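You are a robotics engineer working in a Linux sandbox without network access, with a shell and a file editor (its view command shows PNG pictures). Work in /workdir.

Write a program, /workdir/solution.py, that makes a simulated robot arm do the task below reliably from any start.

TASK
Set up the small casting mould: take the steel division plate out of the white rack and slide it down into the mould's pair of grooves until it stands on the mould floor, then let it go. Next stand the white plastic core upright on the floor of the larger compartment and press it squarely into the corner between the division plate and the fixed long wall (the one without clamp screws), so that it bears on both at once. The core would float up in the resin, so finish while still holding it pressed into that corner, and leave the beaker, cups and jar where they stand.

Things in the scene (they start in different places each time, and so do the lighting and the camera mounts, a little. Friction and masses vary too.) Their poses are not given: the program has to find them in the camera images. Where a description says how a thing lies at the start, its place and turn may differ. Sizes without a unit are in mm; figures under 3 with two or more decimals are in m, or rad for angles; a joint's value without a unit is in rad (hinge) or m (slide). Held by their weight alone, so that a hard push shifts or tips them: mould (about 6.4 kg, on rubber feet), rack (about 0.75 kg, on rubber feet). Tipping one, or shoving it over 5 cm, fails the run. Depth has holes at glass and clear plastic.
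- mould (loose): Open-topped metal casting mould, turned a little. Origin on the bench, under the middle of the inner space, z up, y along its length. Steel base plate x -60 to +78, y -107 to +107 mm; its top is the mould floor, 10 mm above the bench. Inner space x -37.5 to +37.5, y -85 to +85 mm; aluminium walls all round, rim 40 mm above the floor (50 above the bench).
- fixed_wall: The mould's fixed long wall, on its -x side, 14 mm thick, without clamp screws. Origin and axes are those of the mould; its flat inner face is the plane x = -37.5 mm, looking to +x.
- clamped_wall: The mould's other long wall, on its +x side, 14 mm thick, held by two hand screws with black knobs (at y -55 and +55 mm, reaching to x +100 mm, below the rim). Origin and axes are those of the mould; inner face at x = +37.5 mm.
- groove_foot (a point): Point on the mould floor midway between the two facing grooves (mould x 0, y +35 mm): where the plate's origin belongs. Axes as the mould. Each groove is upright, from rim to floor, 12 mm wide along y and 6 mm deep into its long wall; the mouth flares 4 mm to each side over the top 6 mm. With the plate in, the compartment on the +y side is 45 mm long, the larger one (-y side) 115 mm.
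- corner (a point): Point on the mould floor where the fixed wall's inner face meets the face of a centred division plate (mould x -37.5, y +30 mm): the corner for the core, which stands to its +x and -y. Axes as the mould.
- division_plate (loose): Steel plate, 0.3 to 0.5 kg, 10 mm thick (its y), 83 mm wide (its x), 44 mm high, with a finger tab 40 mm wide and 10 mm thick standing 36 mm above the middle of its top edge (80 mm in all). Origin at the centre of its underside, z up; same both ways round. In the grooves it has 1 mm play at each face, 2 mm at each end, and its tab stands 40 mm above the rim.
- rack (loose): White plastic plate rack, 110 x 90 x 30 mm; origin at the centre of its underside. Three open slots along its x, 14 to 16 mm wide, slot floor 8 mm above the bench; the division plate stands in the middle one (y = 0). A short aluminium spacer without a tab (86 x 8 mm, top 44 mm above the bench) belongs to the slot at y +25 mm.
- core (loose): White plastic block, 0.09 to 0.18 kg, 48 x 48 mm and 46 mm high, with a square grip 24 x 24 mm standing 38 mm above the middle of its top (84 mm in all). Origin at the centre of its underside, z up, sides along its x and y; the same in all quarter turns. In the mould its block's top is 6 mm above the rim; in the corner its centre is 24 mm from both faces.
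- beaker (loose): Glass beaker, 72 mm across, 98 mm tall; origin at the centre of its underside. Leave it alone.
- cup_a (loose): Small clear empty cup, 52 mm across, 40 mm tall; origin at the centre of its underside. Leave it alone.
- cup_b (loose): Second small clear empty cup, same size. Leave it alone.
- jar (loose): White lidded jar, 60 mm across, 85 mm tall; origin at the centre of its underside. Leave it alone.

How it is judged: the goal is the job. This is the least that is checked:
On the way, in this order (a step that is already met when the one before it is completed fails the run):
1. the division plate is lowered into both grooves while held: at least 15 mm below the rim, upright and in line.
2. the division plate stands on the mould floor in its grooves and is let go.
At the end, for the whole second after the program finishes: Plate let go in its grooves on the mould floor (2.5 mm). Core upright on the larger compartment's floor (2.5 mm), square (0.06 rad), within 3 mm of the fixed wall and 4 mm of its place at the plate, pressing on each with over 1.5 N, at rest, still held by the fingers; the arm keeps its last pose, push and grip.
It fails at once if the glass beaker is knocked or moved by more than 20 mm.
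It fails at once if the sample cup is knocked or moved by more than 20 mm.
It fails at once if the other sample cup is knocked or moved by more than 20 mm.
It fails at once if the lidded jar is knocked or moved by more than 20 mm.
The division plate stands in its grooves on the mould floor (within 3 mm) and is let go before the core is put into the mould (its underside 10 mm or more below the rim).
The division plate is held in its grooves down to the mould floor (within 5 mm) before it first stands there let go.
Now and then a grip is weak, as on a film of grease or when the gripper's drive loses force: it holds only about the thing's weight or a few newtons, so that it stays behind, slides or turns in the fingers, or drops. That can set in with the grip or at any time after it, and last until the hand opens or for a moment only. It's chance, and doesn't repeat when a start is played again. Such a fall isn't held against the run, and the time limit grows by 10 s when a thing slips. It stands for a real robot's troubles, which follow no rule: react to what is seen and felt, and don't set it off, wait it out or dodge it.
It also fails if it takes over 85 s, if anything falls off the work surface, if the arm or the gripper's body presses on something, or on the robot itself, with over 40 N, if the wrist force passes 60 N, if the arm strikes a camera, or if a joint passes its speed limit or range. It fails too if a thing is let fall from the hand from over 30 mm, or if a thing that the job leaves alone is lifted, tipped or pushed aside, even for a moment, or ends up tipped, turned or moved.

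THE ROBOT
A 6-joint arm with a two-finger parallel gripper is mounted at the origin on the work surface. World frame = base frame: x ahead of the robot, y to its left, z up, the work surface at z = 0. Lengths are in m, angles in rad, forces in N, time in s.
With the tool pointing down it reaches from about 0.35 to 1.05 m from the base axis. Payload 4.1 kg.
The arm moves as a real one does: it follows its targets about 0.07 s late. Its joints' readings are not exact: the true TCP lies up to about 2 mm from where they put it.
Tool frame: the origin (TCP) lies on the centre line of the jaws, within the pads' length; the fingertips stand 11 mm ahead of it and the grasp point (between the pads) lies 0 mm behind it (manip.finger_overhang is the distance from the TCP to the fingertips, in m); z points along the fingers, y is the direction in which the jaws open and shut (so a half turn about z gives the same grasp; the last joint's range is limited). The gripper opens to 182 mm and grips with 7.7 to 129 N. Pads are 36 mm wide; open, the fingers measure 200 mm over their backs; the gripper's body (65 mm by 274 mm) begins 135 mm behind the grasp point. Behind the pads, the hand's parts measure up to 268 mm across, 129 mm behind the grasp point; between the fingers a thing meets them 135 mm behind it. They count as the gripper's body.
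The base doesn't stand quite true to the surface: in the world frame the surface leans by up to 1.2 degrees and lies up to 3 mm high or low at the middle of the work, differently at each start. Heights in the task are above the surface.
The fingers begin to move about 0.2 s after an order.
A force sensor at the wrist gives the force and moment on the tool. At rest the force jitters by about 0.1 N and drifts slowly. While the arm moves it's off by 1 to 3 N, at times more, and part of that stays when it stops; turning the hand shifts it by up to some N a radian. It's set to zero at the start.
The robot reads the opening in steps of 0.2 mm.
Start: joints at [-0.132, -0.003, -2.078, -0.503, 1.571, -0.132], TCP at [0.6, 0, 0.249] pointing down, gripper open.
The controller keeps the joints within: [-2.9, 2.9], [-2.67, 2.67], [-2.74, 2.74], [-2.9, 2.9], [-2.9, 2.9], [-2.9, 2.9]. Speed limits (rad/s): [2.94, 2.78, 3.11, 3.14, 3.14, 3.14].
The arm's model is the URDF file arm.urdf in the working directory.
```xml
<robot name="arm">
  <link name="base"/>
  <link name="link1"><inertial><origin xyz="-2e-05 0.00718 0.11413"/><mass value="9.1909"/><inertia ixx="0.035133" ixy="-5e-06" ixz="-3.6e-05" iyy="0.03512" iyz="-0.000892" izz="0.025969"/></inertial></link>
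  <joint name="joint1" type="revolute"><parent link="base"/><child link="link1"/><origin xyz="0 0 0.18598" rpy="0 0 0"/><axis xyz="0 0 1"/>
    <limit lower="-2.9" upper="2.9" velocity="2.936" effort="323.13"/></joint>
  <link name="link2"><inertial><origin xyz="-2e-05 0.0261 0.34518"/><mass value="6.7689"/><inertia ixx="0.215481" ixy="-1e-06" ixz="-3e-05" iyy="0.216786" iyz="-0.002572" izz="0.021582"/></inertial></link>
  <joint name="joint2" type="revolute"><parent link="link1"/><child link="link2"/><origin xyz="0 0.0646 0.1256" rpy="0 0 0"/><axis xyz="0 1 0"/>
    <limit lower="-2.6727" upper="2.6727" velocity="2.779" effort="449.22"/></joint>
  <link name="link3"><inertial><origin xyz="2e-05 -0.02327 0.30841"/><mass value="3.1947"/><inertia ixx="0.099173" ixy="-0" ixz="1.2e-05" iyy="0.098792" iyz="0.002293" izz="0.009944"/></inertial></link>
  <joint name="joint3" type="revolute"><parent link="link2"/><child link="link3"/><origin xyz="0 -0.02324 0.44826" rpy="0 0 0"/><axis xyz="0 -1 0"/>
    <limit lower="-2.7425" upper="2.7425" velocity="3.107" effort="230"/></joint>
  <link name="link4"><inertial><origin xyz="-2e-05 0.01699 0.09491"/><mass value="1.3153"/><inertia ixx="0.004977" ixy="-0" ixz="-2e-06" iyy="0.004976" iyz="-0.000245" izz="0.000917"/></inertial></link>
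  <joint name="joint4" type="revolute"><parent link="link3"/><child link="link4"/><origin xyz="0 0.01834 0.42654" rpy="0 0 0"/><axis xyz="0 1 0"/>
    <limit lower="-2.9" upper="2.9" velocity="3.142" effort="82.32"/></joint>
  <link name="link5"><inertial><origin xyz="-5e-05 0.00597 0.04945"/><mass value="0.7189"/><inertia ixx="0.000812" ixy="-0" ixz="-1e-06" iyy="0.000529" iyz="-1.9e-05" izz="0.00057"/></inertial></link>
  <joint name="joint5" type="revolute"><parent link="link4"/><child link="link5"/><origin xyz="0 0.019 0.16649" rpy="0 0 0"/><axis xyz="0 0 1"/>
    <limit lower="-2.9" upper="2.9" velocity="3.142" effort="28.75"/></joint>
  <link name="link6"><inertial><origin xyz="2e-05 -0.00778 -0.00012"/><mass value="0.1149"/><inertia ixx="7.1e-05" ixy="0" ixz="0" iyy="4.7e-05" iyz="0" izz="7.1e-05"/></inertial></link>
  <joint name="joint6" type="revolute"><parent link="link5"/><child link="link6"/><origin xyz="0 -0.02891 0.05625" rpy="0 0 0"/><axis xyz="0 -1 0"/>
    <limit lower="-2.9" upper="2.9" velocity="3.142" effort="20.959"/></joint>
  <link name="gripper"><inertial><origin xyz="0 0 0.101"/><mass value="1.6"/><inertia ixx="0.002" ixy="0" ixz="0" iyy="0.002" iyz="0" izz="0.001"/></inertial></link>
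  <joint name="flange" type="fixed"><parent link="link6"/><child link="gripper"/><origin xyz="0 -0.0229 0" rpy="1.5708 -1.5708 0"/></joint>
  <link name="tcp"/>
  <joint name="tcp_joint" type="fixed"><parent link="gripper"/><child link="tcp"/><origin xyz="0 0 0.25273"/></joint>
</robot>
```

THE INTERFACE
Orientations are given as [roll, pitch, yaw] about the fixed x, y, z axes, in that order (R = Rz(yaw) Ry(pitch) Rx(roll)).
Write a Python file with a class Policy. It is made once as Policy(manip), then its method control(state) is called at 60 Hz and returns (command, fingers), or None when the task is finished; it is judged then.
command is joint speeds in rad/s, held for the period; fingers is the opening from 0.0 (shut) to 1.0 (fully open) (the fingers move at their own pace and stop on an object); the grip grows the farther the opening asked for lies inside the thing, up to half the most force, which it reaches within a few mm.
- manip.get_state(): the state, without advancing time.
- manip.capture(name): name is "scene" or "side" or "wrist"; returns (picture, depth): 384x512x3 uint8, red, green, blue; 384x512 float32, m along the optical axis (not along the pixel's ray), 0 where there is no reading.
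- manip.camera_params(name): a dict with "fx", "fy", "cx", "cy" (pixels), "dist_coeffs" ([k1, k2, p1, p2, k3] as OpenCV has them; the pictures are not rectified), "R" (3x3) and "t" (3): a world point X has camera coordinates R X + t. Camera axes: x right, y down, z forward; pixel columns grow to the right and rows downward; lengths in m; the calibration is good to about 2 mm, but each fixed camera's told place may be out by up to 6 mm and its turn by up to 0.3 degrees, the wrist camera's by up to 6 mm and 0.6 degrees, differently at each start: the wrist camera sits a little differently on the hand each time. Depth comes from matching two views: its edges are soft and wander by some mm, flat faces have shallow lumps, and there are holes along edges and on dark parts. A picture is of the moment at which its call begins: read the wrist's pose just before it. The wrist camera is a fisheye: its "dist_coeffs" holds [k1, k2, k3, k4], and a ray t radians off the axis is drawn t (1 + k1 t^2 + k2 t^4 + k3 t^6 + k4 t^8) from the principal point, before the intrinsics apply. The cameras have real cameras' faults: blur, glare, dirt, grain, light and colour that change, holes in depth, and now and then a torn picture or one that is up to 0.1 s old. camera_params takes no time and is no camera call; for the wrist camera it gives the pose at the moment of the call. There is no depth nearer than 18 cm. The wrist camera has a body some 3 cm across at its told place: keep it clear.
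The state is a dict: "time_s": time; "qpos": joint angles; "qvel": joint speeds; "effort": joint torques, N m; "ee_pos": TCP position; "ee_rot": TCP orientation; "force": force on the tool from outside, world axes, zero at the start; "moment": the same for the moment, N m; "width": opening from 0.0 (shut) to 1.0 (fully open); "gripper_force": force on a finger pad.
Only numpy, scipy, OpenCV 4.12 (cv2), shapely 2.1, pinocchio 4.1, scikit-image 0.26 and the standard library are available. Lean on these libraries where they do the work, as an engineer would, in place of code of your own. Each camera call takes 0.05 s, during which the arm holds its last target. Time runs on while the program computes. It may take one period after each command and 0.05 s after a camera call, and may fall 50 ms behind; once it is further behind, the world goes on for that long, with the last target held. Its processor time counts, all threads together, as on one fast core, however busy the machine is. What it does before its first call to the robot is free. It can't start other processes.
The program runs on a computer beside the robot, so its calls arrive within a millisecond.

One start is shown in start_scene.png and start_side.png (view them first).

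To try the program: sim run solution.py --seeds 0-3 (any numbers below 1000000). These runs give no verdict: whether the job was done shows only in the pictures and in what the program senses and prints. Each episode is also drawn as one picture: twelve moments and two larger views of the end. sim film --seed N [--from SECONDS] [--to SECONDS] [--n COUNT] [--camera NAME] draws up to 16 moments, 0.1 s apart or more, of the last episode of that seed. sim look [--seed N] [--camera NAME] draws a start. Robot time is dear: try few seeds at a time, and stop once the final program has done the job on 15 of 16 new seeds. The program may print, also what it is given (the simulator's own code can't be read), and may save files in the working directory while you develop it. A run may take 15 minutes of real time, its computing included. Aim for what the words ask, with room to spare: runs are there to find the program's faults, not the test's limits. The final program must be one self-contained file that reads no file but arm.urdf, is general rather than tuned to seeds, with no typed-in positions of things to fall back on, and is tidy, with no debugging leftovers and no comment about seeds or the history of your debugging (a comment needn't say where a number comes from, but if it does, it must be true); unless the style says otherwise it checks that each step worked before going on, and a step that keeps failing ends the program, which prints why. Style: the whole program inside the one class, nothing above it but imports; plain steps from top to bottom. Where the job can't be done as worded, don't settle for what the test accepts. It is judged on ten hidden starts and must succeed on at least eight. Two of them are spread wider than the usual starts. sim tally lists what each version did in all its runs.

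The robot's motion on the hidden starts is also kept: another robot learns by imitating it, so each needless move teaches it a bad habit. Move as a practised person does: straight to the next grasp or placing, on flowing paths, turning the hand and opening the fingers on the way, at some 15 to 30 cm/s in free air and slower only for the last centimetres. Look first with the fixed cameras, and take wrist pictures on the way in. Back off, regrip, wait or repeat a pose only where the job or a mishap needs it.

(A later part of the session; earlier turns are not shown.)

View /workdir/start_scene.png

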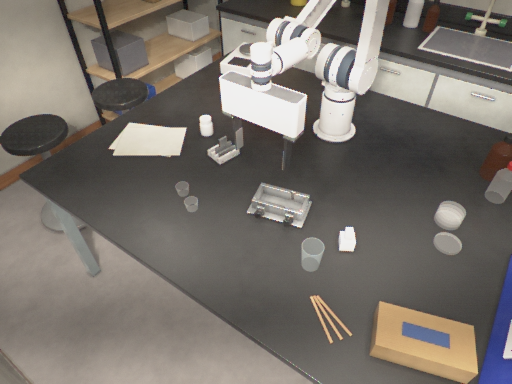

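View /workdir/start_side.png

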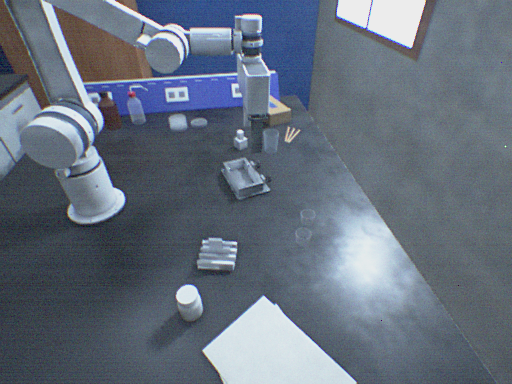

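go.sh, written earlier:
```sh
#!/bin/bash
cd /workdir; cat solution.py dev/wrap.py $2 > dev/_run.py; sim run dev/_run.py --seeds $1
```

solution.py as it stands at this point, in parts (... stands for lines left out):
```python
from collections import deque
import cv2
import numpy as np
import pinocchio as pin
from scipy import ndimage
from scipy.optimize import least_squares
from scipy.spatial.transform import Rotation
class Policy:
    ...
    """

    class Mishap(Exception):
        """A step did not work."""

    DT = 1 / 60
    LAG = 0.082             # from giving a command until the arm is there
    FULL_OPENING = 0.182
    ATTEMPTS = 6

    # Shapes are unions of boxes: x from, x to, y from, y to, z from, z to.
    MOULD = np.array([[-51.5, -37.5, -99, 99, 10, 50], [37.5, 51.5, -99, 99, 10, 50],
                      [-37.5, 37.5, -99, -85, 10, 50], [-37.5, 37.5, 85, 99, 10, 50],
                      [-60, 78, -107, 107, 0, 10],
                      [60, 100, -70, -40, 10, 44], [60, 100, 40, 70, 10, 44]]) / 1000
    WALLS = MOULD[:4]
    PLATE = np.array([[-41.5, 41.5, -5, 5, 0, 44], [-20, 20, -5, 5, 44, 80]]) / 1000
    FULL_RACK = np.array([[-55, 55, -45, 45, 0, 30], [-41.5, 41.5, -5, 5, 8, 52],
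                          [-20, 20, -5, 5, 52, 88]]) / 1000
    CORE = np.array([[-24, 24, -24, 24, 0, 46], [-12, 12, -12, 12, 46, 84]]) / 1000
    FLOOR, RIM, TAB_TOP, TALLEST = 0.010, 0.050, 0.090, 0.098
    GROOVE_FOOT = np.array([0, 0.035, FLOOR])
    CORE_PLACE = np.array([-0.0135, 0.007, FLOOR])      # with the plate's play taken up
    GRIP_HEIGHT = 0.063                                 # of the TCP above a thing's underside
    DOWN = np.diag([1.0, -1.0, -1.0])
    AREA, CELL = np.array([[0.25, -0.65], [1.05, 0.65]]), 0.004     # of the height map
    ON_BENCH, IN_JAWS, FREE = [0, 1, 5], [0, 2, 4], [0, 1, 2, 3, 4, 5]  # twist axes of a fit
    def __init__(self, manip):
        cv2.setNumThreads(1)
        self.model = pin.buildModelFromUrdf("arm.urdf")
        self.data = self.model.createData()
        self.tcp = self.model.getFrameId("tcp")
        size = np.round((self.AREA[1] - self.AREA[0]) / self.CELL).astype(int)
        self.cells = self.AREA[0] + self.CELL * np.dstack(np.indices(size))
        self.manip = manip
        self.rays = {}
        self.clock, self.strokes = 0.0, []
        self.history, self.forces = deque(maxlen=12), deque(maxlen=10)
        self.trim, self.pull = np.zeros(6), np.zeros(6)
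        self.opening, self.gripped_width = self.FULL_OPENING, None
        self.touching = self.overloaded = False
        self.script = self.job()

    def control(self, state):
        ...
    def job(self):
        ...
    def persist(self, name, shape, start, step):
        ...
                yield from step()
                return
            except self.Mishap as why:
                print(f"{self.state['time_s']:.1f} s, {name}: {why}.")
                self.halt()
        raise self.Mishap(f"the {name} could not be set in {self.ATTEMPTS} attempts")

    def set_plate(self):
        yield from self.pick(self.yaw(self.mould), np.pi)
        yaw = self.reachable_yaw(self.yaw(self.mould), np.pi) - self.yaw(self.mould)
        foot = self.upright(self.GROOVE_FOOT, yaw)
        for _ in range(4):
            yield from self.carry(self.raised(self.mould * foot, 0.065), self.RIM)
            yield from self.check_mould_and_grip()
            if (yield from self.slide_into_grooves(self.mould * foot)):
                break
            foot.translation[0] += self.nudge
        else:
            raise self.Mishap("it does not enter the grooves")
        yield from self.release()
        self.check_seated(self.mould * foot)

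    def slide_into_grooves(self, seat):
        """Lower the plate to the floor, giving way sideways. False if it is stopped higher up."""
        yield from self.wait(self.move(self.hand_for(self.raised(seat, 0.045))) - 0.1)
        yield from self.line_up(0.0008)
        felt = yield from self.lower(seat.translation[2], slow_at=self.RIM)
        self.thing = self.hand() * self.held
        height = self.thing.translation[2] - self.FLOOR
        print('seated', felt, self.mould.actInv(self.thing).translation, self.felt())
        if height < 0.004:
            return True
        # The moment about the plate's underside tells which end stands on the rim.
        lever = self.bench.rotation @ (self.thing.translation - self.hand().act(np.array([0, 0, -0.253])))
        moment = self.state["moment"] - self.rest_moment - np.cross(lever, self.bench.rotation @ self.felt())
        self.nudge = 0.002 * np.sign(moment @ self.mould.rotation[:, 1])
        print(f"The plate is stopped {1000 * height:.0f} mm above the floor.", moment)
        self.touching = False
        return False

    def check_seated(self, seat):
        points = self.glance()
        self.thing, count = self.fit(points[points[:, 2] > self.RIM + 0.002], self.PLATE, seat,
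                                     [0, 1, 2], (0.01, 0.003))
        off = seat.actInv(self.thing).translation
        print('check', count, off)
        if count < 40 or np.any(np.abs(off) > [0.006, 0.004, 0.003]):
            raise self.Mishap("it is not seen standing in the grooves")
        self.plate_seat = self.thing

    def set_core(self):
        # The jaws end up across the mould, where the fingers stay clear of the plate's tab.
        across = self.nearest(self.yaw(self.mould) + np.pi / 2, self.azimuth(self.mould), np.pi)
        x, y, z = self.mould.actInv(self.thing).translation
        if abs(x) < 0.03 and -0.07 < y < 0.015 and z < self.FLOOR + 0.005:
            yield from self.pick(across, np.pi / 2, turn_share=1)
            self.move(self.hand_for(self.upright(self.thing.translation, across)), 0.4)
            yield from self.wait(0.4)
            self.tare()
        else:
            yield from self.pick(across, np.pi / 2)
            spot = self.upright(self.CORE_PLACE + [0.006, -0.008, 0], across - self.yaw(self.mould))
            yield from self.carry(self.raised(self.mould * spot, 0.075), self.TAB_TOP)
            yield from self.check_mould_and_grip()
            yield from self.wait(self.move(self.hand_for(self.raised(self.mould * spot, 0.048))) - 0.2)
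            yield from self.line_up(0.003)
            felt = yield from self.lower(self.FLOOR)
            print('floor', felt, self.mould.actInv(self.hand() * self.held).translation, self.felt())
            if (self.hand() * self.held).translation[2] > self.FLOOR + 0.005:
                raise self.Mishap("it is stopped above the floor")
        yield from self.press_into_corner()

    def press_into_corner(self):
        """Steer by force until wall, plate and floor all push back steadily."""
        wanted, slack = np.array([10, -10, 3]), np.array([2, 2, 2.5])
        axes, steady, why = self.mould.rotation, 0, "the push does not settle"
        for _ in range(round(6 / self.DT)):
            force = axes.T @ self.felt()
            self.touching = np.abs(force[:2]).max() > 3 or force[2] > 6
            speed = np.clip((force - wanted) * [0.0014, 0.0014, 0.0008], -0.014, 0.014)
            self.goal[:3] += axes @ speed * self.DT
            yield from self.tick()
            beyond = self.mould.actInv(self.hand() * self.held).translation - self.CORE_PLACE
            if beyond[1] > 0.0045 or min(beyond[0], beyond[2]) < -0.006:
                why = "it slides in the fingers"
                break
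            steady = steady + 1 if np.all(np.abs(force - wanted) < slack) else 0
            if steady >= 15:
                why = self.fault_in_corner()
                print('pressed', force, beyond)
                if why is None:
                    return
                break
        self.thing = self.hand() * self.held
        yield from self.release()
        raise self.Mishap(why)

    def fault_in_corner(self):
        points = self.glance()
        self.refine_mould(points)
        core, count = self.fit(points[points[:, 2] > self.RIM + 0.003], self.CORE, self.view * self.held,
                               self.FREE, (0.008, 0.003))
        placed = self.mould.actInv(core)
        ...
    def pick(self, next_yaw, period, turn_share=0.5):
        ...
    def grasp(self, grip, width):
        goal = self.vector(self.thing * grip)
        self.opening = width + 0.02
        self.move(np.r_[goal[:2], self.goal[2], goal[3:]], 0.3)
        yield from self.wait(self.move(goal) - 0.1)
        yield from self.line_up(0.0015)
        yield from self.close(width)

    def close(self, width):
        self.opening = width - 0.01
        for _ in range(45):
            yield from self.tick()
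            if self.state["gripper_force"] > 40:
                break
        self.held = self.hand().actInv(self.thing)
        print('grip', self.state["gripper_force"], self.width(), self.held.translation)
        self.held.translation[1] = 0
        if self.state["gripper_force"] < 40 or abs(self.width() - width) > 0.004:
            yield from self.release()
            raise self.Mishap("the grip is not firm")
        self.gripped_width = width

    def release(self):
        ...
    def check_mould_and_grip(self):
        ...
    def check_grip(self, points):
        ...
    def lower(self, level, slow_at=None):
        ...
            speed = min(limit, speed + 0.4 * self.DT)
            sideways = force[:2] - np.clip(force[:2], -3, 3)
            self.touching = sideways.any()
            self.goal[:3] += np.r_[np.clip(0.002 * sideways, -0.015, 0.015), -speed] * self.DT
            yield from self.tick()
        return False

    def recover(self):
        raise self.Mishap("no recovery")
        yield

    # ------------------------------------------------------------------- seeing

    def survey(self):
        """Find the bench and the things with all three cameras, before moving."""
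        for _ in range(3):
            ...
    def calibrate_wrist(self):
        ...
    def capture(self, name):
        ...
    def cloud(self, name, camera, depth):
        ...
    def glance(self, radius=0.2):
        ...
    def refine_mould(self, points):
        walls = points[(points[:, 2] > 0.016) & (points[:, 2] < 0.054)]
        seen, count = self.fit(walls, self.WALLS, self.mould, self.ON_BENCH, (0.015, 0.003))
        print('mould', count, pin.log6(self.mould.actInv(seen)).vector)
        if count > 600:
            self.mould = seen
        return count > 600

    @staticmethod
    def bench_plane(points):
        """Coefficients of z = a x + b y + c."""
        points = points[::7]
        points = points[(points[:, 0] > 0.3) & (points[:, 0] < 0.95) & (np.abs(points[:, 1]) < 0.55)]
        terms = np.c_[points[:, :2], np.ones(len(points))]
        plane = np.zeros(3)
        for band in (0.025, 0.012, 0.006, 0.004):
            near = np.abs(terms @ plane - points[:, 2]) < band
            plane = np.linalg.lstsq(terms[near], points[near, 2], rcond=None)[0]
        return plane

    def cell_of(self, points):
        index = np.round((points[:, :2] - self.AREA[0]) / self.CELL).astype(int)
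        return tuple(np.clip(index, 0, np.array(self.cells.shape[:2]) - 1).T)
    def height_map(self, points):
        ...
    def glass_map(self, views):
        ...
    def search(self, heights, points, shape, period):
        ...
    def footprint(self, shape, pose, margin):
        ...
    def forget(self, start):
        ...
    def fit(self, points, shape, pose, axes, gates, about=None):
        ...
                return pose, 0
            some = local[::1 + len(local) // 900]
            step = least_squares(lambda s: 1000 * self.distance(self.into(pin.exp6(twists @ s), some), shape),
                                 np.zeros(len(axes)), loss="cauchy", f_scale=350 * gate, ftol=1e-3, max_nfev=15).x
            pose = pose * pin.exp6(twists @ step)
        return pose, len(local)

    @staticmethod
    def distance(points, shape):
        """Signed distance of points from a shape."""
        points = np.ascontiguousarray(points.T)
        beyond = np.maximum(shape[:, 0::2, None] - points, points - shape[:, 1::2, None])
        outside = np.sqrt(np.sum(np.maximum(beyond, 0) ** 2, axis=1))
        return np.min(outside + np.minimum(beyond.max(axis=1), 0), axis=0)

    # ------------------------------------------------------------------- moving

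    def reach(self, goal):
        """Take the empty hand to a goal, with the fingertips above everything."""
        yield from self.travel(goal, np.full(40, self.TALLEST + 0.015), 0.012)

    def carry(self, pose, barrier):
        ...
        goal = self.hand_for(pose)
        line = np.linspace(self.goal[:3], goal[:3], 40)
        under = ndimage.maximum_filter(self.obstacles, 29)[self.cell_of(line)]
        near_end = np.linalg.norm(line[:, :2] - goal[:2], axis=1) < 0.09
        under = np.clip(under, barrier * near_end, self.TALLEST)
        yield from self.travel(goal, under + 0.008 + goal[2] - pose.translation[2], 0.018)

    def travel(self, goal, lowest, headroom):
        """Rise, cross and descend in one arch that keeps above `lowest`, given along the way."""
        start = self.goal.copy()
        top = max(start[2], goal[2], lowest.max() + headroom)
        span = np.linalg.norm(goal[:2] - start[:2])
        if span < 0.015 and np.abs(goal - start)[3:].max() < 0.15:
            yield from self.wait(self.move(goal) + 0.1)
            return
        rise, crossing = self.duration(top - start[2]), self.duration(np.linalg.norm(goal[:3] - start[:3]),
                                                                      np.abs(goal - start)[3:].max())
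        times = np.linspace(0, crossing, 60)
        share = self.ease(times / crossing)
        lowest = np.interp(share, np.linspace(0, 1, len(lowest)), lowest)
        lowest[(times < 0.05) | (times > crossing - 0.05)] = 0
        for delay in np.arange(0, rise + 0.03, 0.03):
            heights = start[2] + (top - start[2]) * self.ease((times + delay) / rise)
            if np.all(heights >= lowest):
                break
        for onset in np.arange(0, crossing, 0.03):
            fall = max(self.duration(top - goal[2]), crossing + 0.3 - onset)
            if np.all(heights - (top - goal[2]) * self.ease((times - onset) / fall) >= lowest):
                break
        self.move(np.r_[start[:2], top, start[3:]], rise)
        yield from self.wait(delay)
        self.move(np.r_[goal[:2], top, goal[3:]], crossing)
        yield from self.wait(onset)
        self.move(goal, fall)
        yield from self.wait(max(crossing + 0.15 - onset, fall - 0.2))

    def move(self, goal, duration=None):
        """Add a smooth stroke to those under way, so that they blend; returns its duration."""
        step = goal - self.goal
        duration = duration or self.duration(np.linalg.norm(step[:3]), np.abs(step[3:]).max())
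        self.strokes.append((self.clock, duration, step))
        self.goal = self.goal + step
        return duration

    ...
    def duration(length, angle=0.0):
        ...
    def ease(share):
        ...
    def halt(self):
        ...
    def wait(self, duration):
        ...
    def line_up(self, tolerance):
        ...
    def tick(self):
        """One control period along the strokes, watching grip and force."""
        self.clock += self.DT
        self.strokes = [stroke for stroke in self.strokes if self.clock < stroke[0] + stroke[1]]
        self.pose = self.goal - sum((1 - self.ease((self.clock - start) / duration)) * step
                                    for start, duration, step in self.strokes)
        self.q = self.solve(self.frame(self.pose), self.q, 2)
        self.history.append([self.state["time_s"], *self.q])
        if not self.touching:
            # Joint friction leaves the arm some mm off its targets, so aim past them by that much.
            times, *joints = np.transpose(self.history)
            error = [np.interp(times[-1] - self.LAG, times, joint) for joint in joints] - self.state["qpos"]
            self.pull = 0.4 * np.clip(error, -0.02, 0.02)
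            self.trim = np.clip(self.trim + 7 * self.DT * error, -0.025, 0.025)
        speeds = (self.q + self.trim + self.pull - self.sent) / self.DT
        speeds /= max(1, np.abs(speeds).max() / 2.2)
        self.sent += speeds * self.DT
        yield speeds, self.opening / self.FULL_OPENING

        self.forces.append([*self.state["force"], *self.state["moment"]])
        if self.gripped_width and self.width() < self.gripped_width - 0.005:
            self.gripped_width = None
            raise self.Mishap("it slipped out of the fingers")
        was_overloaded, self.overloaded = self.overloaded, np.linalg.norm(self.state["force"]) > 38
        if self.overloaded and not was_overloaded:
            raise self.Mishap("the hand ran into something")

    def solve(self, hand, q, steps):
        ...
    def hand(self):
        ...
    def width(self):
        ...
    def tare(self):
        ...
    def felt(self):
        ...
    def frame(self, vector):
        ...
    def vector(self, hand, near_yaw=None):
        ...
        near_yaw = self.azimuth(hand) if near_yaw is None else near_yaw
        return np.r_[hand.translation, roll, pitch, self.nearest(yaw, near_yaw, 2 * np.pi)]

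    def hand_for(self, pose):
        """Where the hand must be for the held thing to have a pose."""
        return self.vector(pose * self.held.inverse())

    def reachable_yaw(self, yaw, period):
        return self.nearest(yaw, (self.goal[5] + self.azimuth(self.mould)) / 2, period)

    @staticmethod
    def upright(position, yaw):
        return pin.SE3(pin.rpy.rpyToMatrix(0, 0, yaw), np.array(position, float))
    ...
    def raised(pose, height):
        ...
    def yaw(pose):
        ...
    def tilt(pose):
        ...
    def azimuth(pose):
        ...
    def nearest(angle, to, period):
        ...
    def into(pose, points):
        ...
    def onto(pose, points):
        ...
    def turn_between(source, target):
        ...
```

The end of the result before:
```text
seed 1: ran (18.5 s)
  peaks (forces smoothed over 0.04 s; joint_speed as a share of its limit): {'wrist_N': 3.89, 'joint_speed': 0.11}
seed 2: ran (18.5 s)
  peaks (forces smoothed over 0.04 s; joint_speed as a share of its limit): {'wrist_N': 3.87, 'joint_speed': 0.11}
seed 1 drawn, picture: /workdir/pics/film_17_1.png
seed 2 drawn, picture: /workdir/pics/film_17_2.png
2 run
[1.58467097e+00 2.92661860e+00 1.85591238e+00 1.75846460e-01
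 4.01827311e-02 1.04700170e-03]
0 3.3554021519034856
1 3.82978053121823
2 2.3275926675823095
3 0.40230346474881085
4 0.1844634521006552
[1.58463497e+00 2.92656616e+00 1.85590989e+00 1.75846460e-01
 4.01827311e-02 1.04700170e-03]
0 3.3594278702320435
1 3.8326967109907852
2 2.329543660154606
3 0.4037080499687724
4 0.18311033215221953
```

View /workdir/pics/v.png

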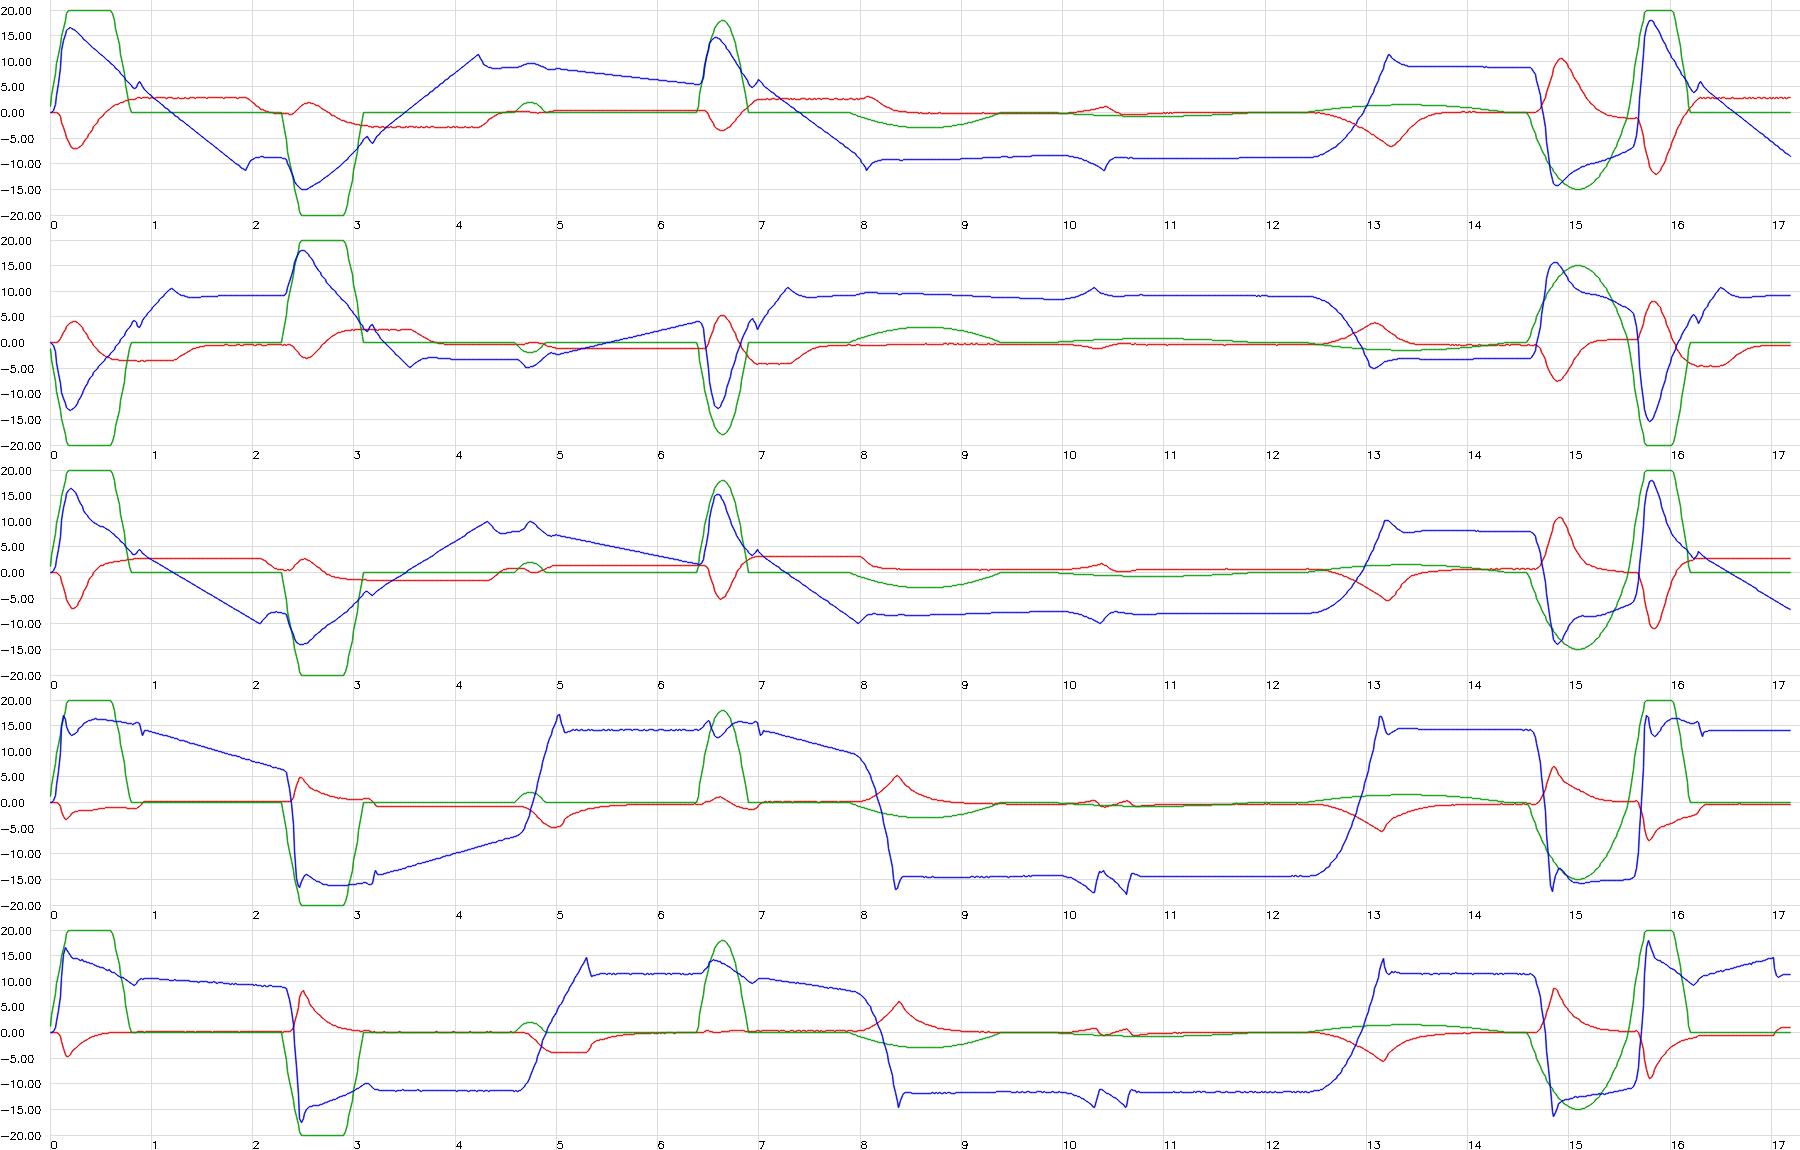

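```bash
cd /workdir; cat > dev/ed.py <<'E'
import re
def load(): return open('/workdir/solution.py').read()
def rep(a,b):
    s=load();assert s.count(a)==1,(s.count(a),a);open('/workdir/solution.py','w').write(s.replace(a,b))
def fn(name,new):
    s=load();m=re.search(r'(    @\w+\n)?    def %s\(.*?(?=\n\n    (def |@|# ---)|\Z)'%name,s,re.S);assert m,name
    open('/workdir/solution.py','w').write(s[:m.start()]+new.strip('\n')+s[m.end():])
E
cat > dev/e1.py <<'E'
from ed import *
rep('''        self.trim, self.pull = np.zeros(6), np.zeros(6)
''','''        self.pull = np.zeros(6)
''')
rep('''            self.pull = 0.4 * np.clip(error, -0.02, 0.02)
            self.trim = np.clip(self.trim + 7 * self.DT * error, -0.025, 0.025)
        speeds = (self.q + self.trim + self.pull - self.sent) / self.DT''','''            self.pull += 0.3 * (0.6 * np.clip(error, -0.02, 0.02) - self.pull)
        speeds = (self.q + self.pull - self.sent) / self.DT''')
rep('so aim past them by that much','so aim a little past them')
rep('''(1 - self.ease((self.clock - start) / duration))''','(1 - self.ease(self.clock - start, duration))')
fn('duration','''
    @staticmethod
    def duration(length, angle=0.0):
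        length = max(length, 0.17 * angle, 0.002)
        return length / 0.27 + 0.5 if length > 0.135 else np.sqrt(length / 0.135)
''')
fn('ease','''
    @staticmethod
    def ease(time, duration):
        """Share of a stroke that is done: steady speed between two cosine ramps."""
        ramp, time = min(0.5, duration / 2), np.clip(time, 0, duration)
        up, down = np.minimum(time, ramp), np.maximum(time - duration + ramp, 0)
        lost = (up + down) / 2 + ramp / (2 * np.pi) * (np.sin(np.pi * up / ramp) - np.sin(np.pi * down / ramp))
        return (time - lost) / (duration - ramp)
''')
fn('travel','''
    def travel(self, goal, lowest, headroom):
        """Rise, cross and descend in one arch that keeps above `lowest`, given along the way.

        It returns on the way down, once the hand is over the goal.
        """
        start = self.goal.copy()
        span, turn = np.linalg.norm(goal[:2] - start[:2]), np.abs(goal - start)[3:].max()
        if span < 0.012 and turn < 0.15:
            yield from self.wait(self.move(goal))
            return
        top = max(start[2], goal[2], lowest.max() + headroom)
        rise, crossing = self.duration(top - start[2]), self.duration(np.linalg.norm(goal[:3] - start[:3]), turn)
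        times = np.linspace(0, crossing, 60)
        share = self.ease(times, crossing)
        lowest = np.interp(share, np.linspace(0, 1, len(lowest)), lowest)
        lowest[np.minimum(share, 1 - share) * (span + 0.04 * turn) < 0.002] = 0
        for delay in np.arange(0, rise + 0.03, 0.03):
            heights = start[2] + (top - start[2]) * self.ease(times + delay, rise)
            if np.all(heights >= lowest):
                break
        for onset in np.arange(0, crossing, 0.03):
            fall = max(self.duration(top - goal[2]), crossing + 0.4 - onset)
            if np.all(heights - (top - goal[2]) * self.ease(times - onset, fall) >= lowest):
                break
        self.move(np.r_[start[:2], top, start[3:]], rise)
        yield from self.wait(delay)
        self.move(np.r_[goal[:2], top, goal[3:]], crossing)
        yield from self.wait(onset)
        self.move(goal, fall)
        yield from self.wait(crossing + 0.08 - onset)
''')
fn('slide_into_grooves','''
    def slide_into_grooves(self, seat):
        """Lower the plate to the floor. If it is stopped higher up, returns the way to shift it."""
        felt = yield from self.lower(seat, line_up_within=0.001)
        self.thing = self.hand() * self.held
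        height = self.thing.translation[2] - self.FLOOR
        print('seated', felt, self.mould.actInv(self.thing).translation, self.felt())
        if height < 0.004:
            return None
        print(f"The plate is stopped {1000 * height:.0f} mm above the floor.")
        self.touching = False
        # The moment about the plate's underside tells which end stands on the rim.
        lever = self.thing.translation - self.hand().act(np.array([0, 0, -self.SENSOR_TO_TCP]))
        moment = self.state["moment"] - self.rest_moment - np.cross(lever, self.felt())
        return 0.0015 * np.sign(moment @ self.mould.rotation[:, 1])
''')
fn('set_plate','''
    def set_plate(self):
        yaw = self.nearest(self.yaw(self.mould), self.azimuth(self.mould), np.pi)
        foot = self.upright(self.GROOVE_FOOT, yaw - self.yaw(self.mould))
        yield from self.pick(yaw, np.pi)
        for _ in range(4):
            yield from self.carry(self.raised(self.mould * foot, 0.06), self.RIM)
            yield from self.check_mould_and_grip()
            shift = yield from self.slide_into_grooves(self.mould * foot)
            if shift is None:
                break
            foot.translation[0] += shift
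        else:
            raise self.Mishap("it does not enter the grooves")
        yield from self.release()
        self.check_seated(self.mould * foot)
''')
rep('''    FULL_OPENING = 0.182
''','''    FULL_OPENING = 0.182
    SENSOR_TO_TCP = 0.253
    FIRM = 40               # a sound grip presses harder than this
''')
rep('''        self.plate_seat = self.thing
''','''        self.obstacles[self.footprint(self.PLATE, self.thing, 0.004)] = self.RIM + 0.004
        self.obstacles[self.footprint(self.PLATE[1:], self.thing, 0.004)] = self.TAB_TOP
''')
fn('set_core','''
    def set_core(self):
        # The jaws end up across the mould, where the fingers stay clear of the plate's tab.
        across = self.nearest(self.yaw(self.mould) + np.pi / 2, self.azimuth(self.mould), np.pi)
        spot = self.upright(self.CORE_PLACE + [0.006, -0.008, 0], across - self.yaw(self.mould))
        x, y, z = self.mould.actInv(self.thing).translation
        if abs(x) < 0.03 and -0.07 < y < 0.015 and z < self.FLOOR + 0.005 and self.tilt(self.thing) < 0.1:
            yield from self.pick(across, np.pi / 2, turn_share=1)
            yield from self.wait(self.move(self.hand_for(self.raised(self.mould * spot, 0.007)), 0.6))
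        else:
            yield from self.pick(across, np.pi / 2)
            yield from self.carry(self.raised(self.mould * spot, 0.06), self.TAB_TOP)
            yield from self.check_mould_and_grip()
        felt = yield from self.lower(self.mould * spot, line_up_within=0.004)
        self.thing = self.hand() * self.held
        print('floor', felt, self.mould.actInv(self.hand() * self.held).translation, self.felt())
        if self.thing.translation[2] > self.FLOOR + 0.005:
            raise self.Mishap("it is stopped above the floor")
        fault = yield from self.press_into_corner()
        if fault:
            self.thing = self.hand() * self.held
            yield from self.release()
            raise self.Mishap(fault)
''')
fn('press_into_corner','''
    def press_into_corner(self):
        """Steer by force until wall, plate and floor push back steadily; returns what went wrong."""
        wanted, slack = np.array([10, -10, 3]), np.array([2, 2, 2.5])
        axes, steady = self.mould.rotation, 0
        for _ in range(round(6 / self.DT)):
            force = axes.T @ self.felt()
            speed = np.clip((force - wanted) * [0.0014, 0.0014, 0.0008], -0.014, 0.014)
            self.goal[:3] += axes @ speed * self.DT
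            yield from self.tick()
            beyond = self.mould.actInv(self.hand() * self.held).translation - self.CORE_PLACE
            if self.state["gripper_force"] < self.FIRM:
                return "the grip is weak"
            if beyond[1] > 0.0045 or min(beyond[0], beyond[2]) < -0.006:
                return "it slides in the fingers"
            steady = steady + 1 if np.all(np.abs(force - wanted) < slack) else 0
            if steady >= 15:
                print('pressed', force, beyond)
                return self.check_corner()
        return "the push does not settle"
''')
fn('fault_in_corner','''
    def check_corner(self):
        points = self.glance()
        self.refine_mould(points)
        points = points[(points[:, 2] > self.RIM + 0.003) & (self.into(self.mould, points)[:, 1] < 0.027)]
        core, count = self.fit(points, self.CORE, self.view * self.held, self.IN_JAWS, (0.008, 0.003), self.view)
        off = self.mould.actInv(core).translation - self.CORE_PLACE
        print('corner', count, off, self.tilt(core), self.view.actInv(core).translation)
        if count > 100 and (np.abs(off).max() > 0.003 or self.tilt(core) > 0.06):
            return "it is not seen standing in the corner"
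        return None
''')
fn('lower','''
    def lower(self, pose, line_up_within):
        """Let the held thing down until it is stopped, giving way sideways; True if that was felt."""
        goal, level = self.hand_for(pose), pose.translation[2]
        hang = goal[2] - level
        self.move(np.r_[goal[:2], self.goal[2], goal[3:]], max(0.4, np.abs(goal - self.goal)[3:].max() / 0.6))
        self.tare()
        speed, patience = 0.0, 1.2
        for _ in range(round(8 / self.DT)):
            hand, force = self.hand().translation, self.felt()
            planned, height = self.goal[2] - hang, hand[2] - hang
            if force[2] > (3.5 if height < level + 0.003 else 8):
                self.halt()
                self.touching = True
                return True
            if height < level - 0.004:
                break
            if level + 0.003 < height < level + 0.008 and np.abs(force).max() < 3:
                self.tare()
            limit = np.interp(planned - level, [0.002, 0.005, 0.025], [0.008, 0.03, 0.1])
            if height > self.RIM - 0.002:
                # Slow at the rim, and do not pass it before the hand is really in line.
                in_line = patience < 0 or np.linalg.norm(hand[:2] - self.goal[:2]) < line_up_within
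                entry = 0.02 if self.shape is self.PLATE else 0.05
                limit = min(limit, np.interp(planned - self.RIM, [0.002, 0.004, 0.025], [entry * in_line, 0.02, 0.1]))
                patience -= self.DT * (limit < 0.01)
            speed = min(limit, speed + 0.3 * self.DT)
            sideways = (force[:2] - np.clip(force[:2], -3, 3)) * (height < self.RIM)
            self.touching = sideways.any()
            self.goal[:3] += np.r_[np.clip(0.002 * sideways, -0.015, 0.015), -speed] * self.DT
            yield from self.tick()
        return False
''')
fn('reachable_yaw','XX');rep('XX\n\n','')
rep('''self.move(np.r_[goal[:2], self.goal[2], goal[3:]], 0.3)
        yield from self.wait(self.move(goal) - 0.1)
        yield from self.line_up(0.0015)''','''self.move(np.r_[goal[:2], self.goal[2], goal[3:]], 0.4)
        yield from self.wait(self.move(goal) - 0.15)
        yield from self.line_up(0.002)''')
rep('''if self.state["gripper_force"] > 40:''','''if self.state["gripper_force"] > self.FIRM:''')
rep('''if self.state["gripper_force"] < 40 or''','''if self.state["gripper_force"] < self.FIRM or''')
fn('recover','''
    def recover(self):
        yield from self.release()
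''')
E
cd dev; python3 e1.py; ./go.sh 0-3
```

```text
seed 0: ran (30.18 s, 0.42 s of it while the program computed)
  peaks (forces smoothed over 0.04 s; joint_speed as a share of its limit): {'wrist_N': 31.2, 'joint_speed': 0.56}
  printed:
    cal [[0.015, 0.0017, 0.0052], [0.0142, 0.0018, 0.0053]] -0.005813658102325502
    search [ 0.39   0.47   0.006 -0.349]
    search [ 0.298  0.594 -0.158  0.349]
    search [ 0.285  0.546  0.282 -0.087]
    log 12111
    level 0.0004 t 1.92
    pick 272 [-0.0005  0.0008  0.      0.     -0.     -0.0416]
    lineup 0
    grip 64.21956181526184 0.009849341238471674 [ 0.0004 -0.0002  0.062 ]
    level -0.0008 t 4.52
    mould 2445 [ 0.0009  0.0024  0.      0.     -0.     -0.0013]
    inhand 264 [ 0.0002 -0.      0.0008  0.      0.0015  0.    ]
    seated True [0.0004 0.0355 0.0087] [-1.326  -0.2384  5.6533]
    level -0.0008 t 7.03
    check 401 [0.0014 0.0008 0.0002]
    level -0.0011 t 8.9
    pick 723 [ 0.0014  0.0028  0.      0.     -0.     -0.0498]
    lineup 2
    grip 64.48130965232849 0.023787088274044795 [-0.0006  0.0003  0.0625]
    level -0.0012 t 11.63
    mould 1397 [ 0.0006 -0.0032  0.      0.      0.      0.0036]
    inhand 790 [ 0.0005  0.     -0.0009 -0.     -0.0013 -0.    ]
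    floor True [-0.0066 -0.0017  0.0103] [-3.3242  2.7717  9.3947]
    pressed [  9.2446 -10.7001   4.7725] [-0.0005  0.0029  0.0005]
    level -0.0013 t 19.1
    mould 2204 [-0.0001  0.001   0.      0.     -0.     -0.0025]
    corner 368 [-0.0003  0.003   0.001 ] 0.009776886173611955 [ 0.0006 -0.      0.0633]
    19.4 s, core: it is not seen standing in the corner.
    level -0.0013 t 20.13
    pick 483 [ 0.0138 -0.003   0.      0.     -0.     -0.1517]
    lineup 39
    grip 50.99655221099965 0.03902569169960474 [ 0.0002 -0.0041  0.0646]
    21.9 s, core: the grip is not firm.
    level -0.0012 t 22.63
    pick 468 [ 0.0047 -0.0001  0.      0.     -0.     -0.3505]
    lineup 0
    grip 64.73869774941704 0.03772483530961792 [-0.0009 -0.0013  0.0633]
    23.7 s, core: the grip is not firm.
    level -0.001 t 24.37
    pick 483 [-0.      0.0002  0.      0.      0.      0.0274]
    lineup 0
    grip 64.70593430305598 0.038096508563899865 [-0.0016 -0.0009  0.0633]
    25.4 s, core: the grip is not firm.
    level -0.001 t 26.1
    pick 477 [-0.0002  0.0005  0.      0.     -0.     -0.012 ]
    lineup 0
    grip 64.71461754263146 0.03791067193675889 [-0.0014 -0.0013  0.0634]
    27.1 s, core: the grip is not firm.
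    level -0.0011 t 27.83
    pick 493 [-0.0002 -0.      0.      0.      0.      0.016 ]
    lineup 0
    grip 64.69485311426979 0.038096508563899865 [-0.0005 -0.0018  0.0632]
    28.9 s, core: the grip is not firm.
    Stopped: the core could not be set in 6 attempts.
seed 1: ran (18.69 s, 0.38 s of it while the program computed)
  peaks (forces smoothed over 0.04 s; joint_speed as a share of its limit): {'wrist_N': 18.4, 'joint_speed': 0.3}
  printed:
    cal [[0.0154, -0.0033, 0.0076], [0.0148, -0.004, 0.0072]] 0.004886704514262258
    search [0.385 0.61  0.07  0.349]
    search [ 0.288  0.498 -0.434  0.   ]
    search [0.166 0.558 0.298 0.087]
    log 12112
    level 0.001 t 2.83
    pick 307 [0.0031 0.0014 0.     0.     0.     0.0136]
    lineup 22
    grip 64.20907974243164 0.009849341238471674 [-0.0001 -0.0007  0.0634]
    level 0.0002 t 6.91
    mould 2782 [ 0.0002 -0.0003  0.      0.     -0.     -0.0105]
    inhand 244 [-0.0016 -0.     -0.0054  0.      0.0332 -0.0001]
    It has shifted in the fingers.
    seated True [0.0008 0.0348 0.0108] [-0.1131  0.4427  4.5951]
    level 0.0003 t 9.69
    check 382 [ 0.0011 -0.0004  0.0005]
    level -0.0001 t 11.32
    pick 748 [ 0.0011 -0.0007  0.      0.      0.      0.0534]
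    lineup 1
    grip 64.64252471923828 0.023787088274044795 [-0.0005  0.0006  0.0624]
    level 0.0 t 13.88
    mould 1603 [-0.0004  0.0008  0.      0.     -0.     -0.0031]
    inhand 705 [-0.0001 -0.      0.0003  0.      0.0032  0.    ]
    floor True [-0.007  -0.0017  0.0105] [-1.3738 -0.7316  7.1193]
    pressed [  9.2272 -11.3434   3.5324] [ 0.0003 -0.0006  0.001 ]
    level 0.0002 t 17.34
    mould 2789 [ 0.0003 -0.0008  0.      0.     -0.     -0.0022]
    corner 539 [-0.0001  0.0007  0.0011] 0.007675305373197746 [-0.001  0.     0.062]
    Done: the plate stands in its grooves and the core is held in the corner.
seed 2: stopped at 20.46 s: the force at the wrist passed 60 N (20.46 s, 0.38 s of it while the program computed)
  peaks (forces smoothed over 0.04 s; joint_speed as a share of its limit): {'wrist_N': 76.12, 'joint_speed': 0.48}
  printed:
    cal [[0.0137, 0.0016, 0.0081], [0.0143, 0.0022, 0.0054]] -2.4204089729104634e-05
    search [ 0.456  0.506  0.03  -0.349]
    search [ 0.282  0.502 -0.194 -0.349]
    search [ 0.355  0.602  0.338 -0.087]
    log 12113
    level 0.0005 t 2.06
    pick 286 [ 0.0048 -0.0016  0.      0.      0.      0.0044]
    lineup 0
    grip 64.36922550201416 0.009849341238471674 [ 0.0004 -0.0013  0.0622]
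    level -0.0006 t 4.74
    mould 2729 [-0.0004 -0.0017  0.      0.      0.      0.007 ]
    inhand 256 [-0.0002  0.      0.0004  0.      0.0013 -0.    ]
    seated True [0.0009 0.0345 0.0088] [-2.2744  0.0316  6.4396]
    level -0.0008 t 8.07
    check 431 [ 0.0014 -0.0002 -0.0001]
    level -0.0018 t 10.11
    pick 715 [-0.0012  0.0008  0.      0.     -0.     -0.0038]
    lineup 0
    grip 64.4838809967041 0.023787088274044795 [-0.0006  0.      0.0622]
    level -0.0004 t 12.93
    mould 1621 [ 0.0002 -0.0015  0.      0.      0.      0.0045]
    inhand 773 [-0.0002 -0.     -0.0022  0.      0.0078 -0.    ]
    floor True [-0.0062 -0.0012  0.0114] [-1.3519 -0.0437  4.9977]
    14.9 s, core: the grip is weak.
    level -0.0005 t 15.57
    pick 506 [ 0.013  -0.0017  0.      0.     -0.     -0.0158]
    lineup 5
    grip 64.36779499053955 0.023601251646903822 [-0.0002 -0.0013  0.0637]
    floor True [-0.0082 -0.001   0.0113] [-1.0976 -0.8495  7.0817]
    19.3 s, core: it slides in the fingers.
    level -0.0006 t 20.01
    pick 462 [ 0.012  -0.0047  0.      0.      0.      0.021 ]
    20.4 s, core: the hand ran into something.
seed 3: ran (30.95 s, 0.4 s of it while the program computed)
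  peaks (forces smoothed over 0.04 s; joint_speed as a share of its limit): {'wrist_N': 57.72, 'joint_speed': 0.49}
  printed:
    cal [[0.0179, 0.0004, 0.0059], [0.0175, -0.0002, 0.0069]] 0.0032684911173021004
    search [0.466 0.474 0.034 0.175]
    search [ 0.294  0.578 -0.39   0.   ]
    search [ 0.225  0.49   0.338 -0.785]
    log 12115
    level -0.0009 t 2.67
    pick 295 [0.0021 0.0012 0.     0.     0.     0.0358]
    lineup 16
    grip 64.31962251663208 0.009849341238471674 [-0.0004 -0.0004  0.0633]
    level 0.0007 t 6.47
    mould 2715 [ 0.0004 -0.0003  0.      0.     -0.     -0.0075]
    inhand 241 [-0.0006 -0.     -0.0002  0.     -0.0043  0.    ]
    seated True [0.001  0.0352 0.0116] [-1.2599  0.0407  3.6947]
    level 0.001 t 8.67
    check 387 [0.0008 0.0006 0.0004]
    level 0.002 t 10.57
    pick 783 [0.0047 0.0004 0.     0.     0.     0.0205]
    lineup 8
    grip 64.33687448501587 0.023787088274044795 [-0.0011  0.0003  0.0635]
    level 0.0011 t 13.48
    mould 1616 [0.001  0.0019 0.     0.     0.     0.0109]
    inhand 691 [ 0.0004  0.      0.0025  0.     -0.003   0.    ]
    It has shifted in the fingers.
    floor True [-0.0065 -0.001   0.0115] [-0.8065  0.8021  3.851 ]
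    21.4 s, core: the push does not settle.
    level 0.0013 t 22.12
    pick 438 [ 0.0146 -0.0057  0.      0.     -0.     -0.0529]
    lineup 39
    grip 66.29783333541127 0.039397364953886696 [ 0.0021 -0.004   0.0644]
    23.8 s, core: the grip is not firm.
    level 0.0013 t 24.5
    pick 382 [ 0.0014 -0.0014  0.      0.     -0.     -0.0715]
    lineup 0
    grip 65.05495989826159 0.03958320158102767 [-0.0003 -0.0022  0.0634]
    25.5 s, core: the grip is not firm.
    level 0.0014 t 26.22
    pick 403 [-0.0002 -0.0005  0.      0.     -0.     -0.0296]
    lineup 0
    grip 64.9504203509423 0.03958320158102767 [-0.0005 -0.0017  0.0631]
    27.2 s, core: the grip is not firm.
    level 0.0013 t 27.93
    pick 407 [-0.0002  0.0004  0.      0.     -0.     -0.064 ]
    28.4 s, core: the hand ran into something.
    level 0.0013 t 29.2
    pick 428 [ 0.0001  0.0009  0.      0.     -0.     -0.0553]
    29.6 s, core: the hand ran into something.
    Stopped: the core could not be set in 6 attempts.
seed 0 drawn, picture: /workdir/pics/film_21_0.png
seed 1 drawn, picture: /workdir/pics/film_21_1.png
seed 2 drawn, picture: /workdir/pics/film_21_2.png
seed 3 drawn, picture: /workdir/pics/film_21_3.png
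4 run
```

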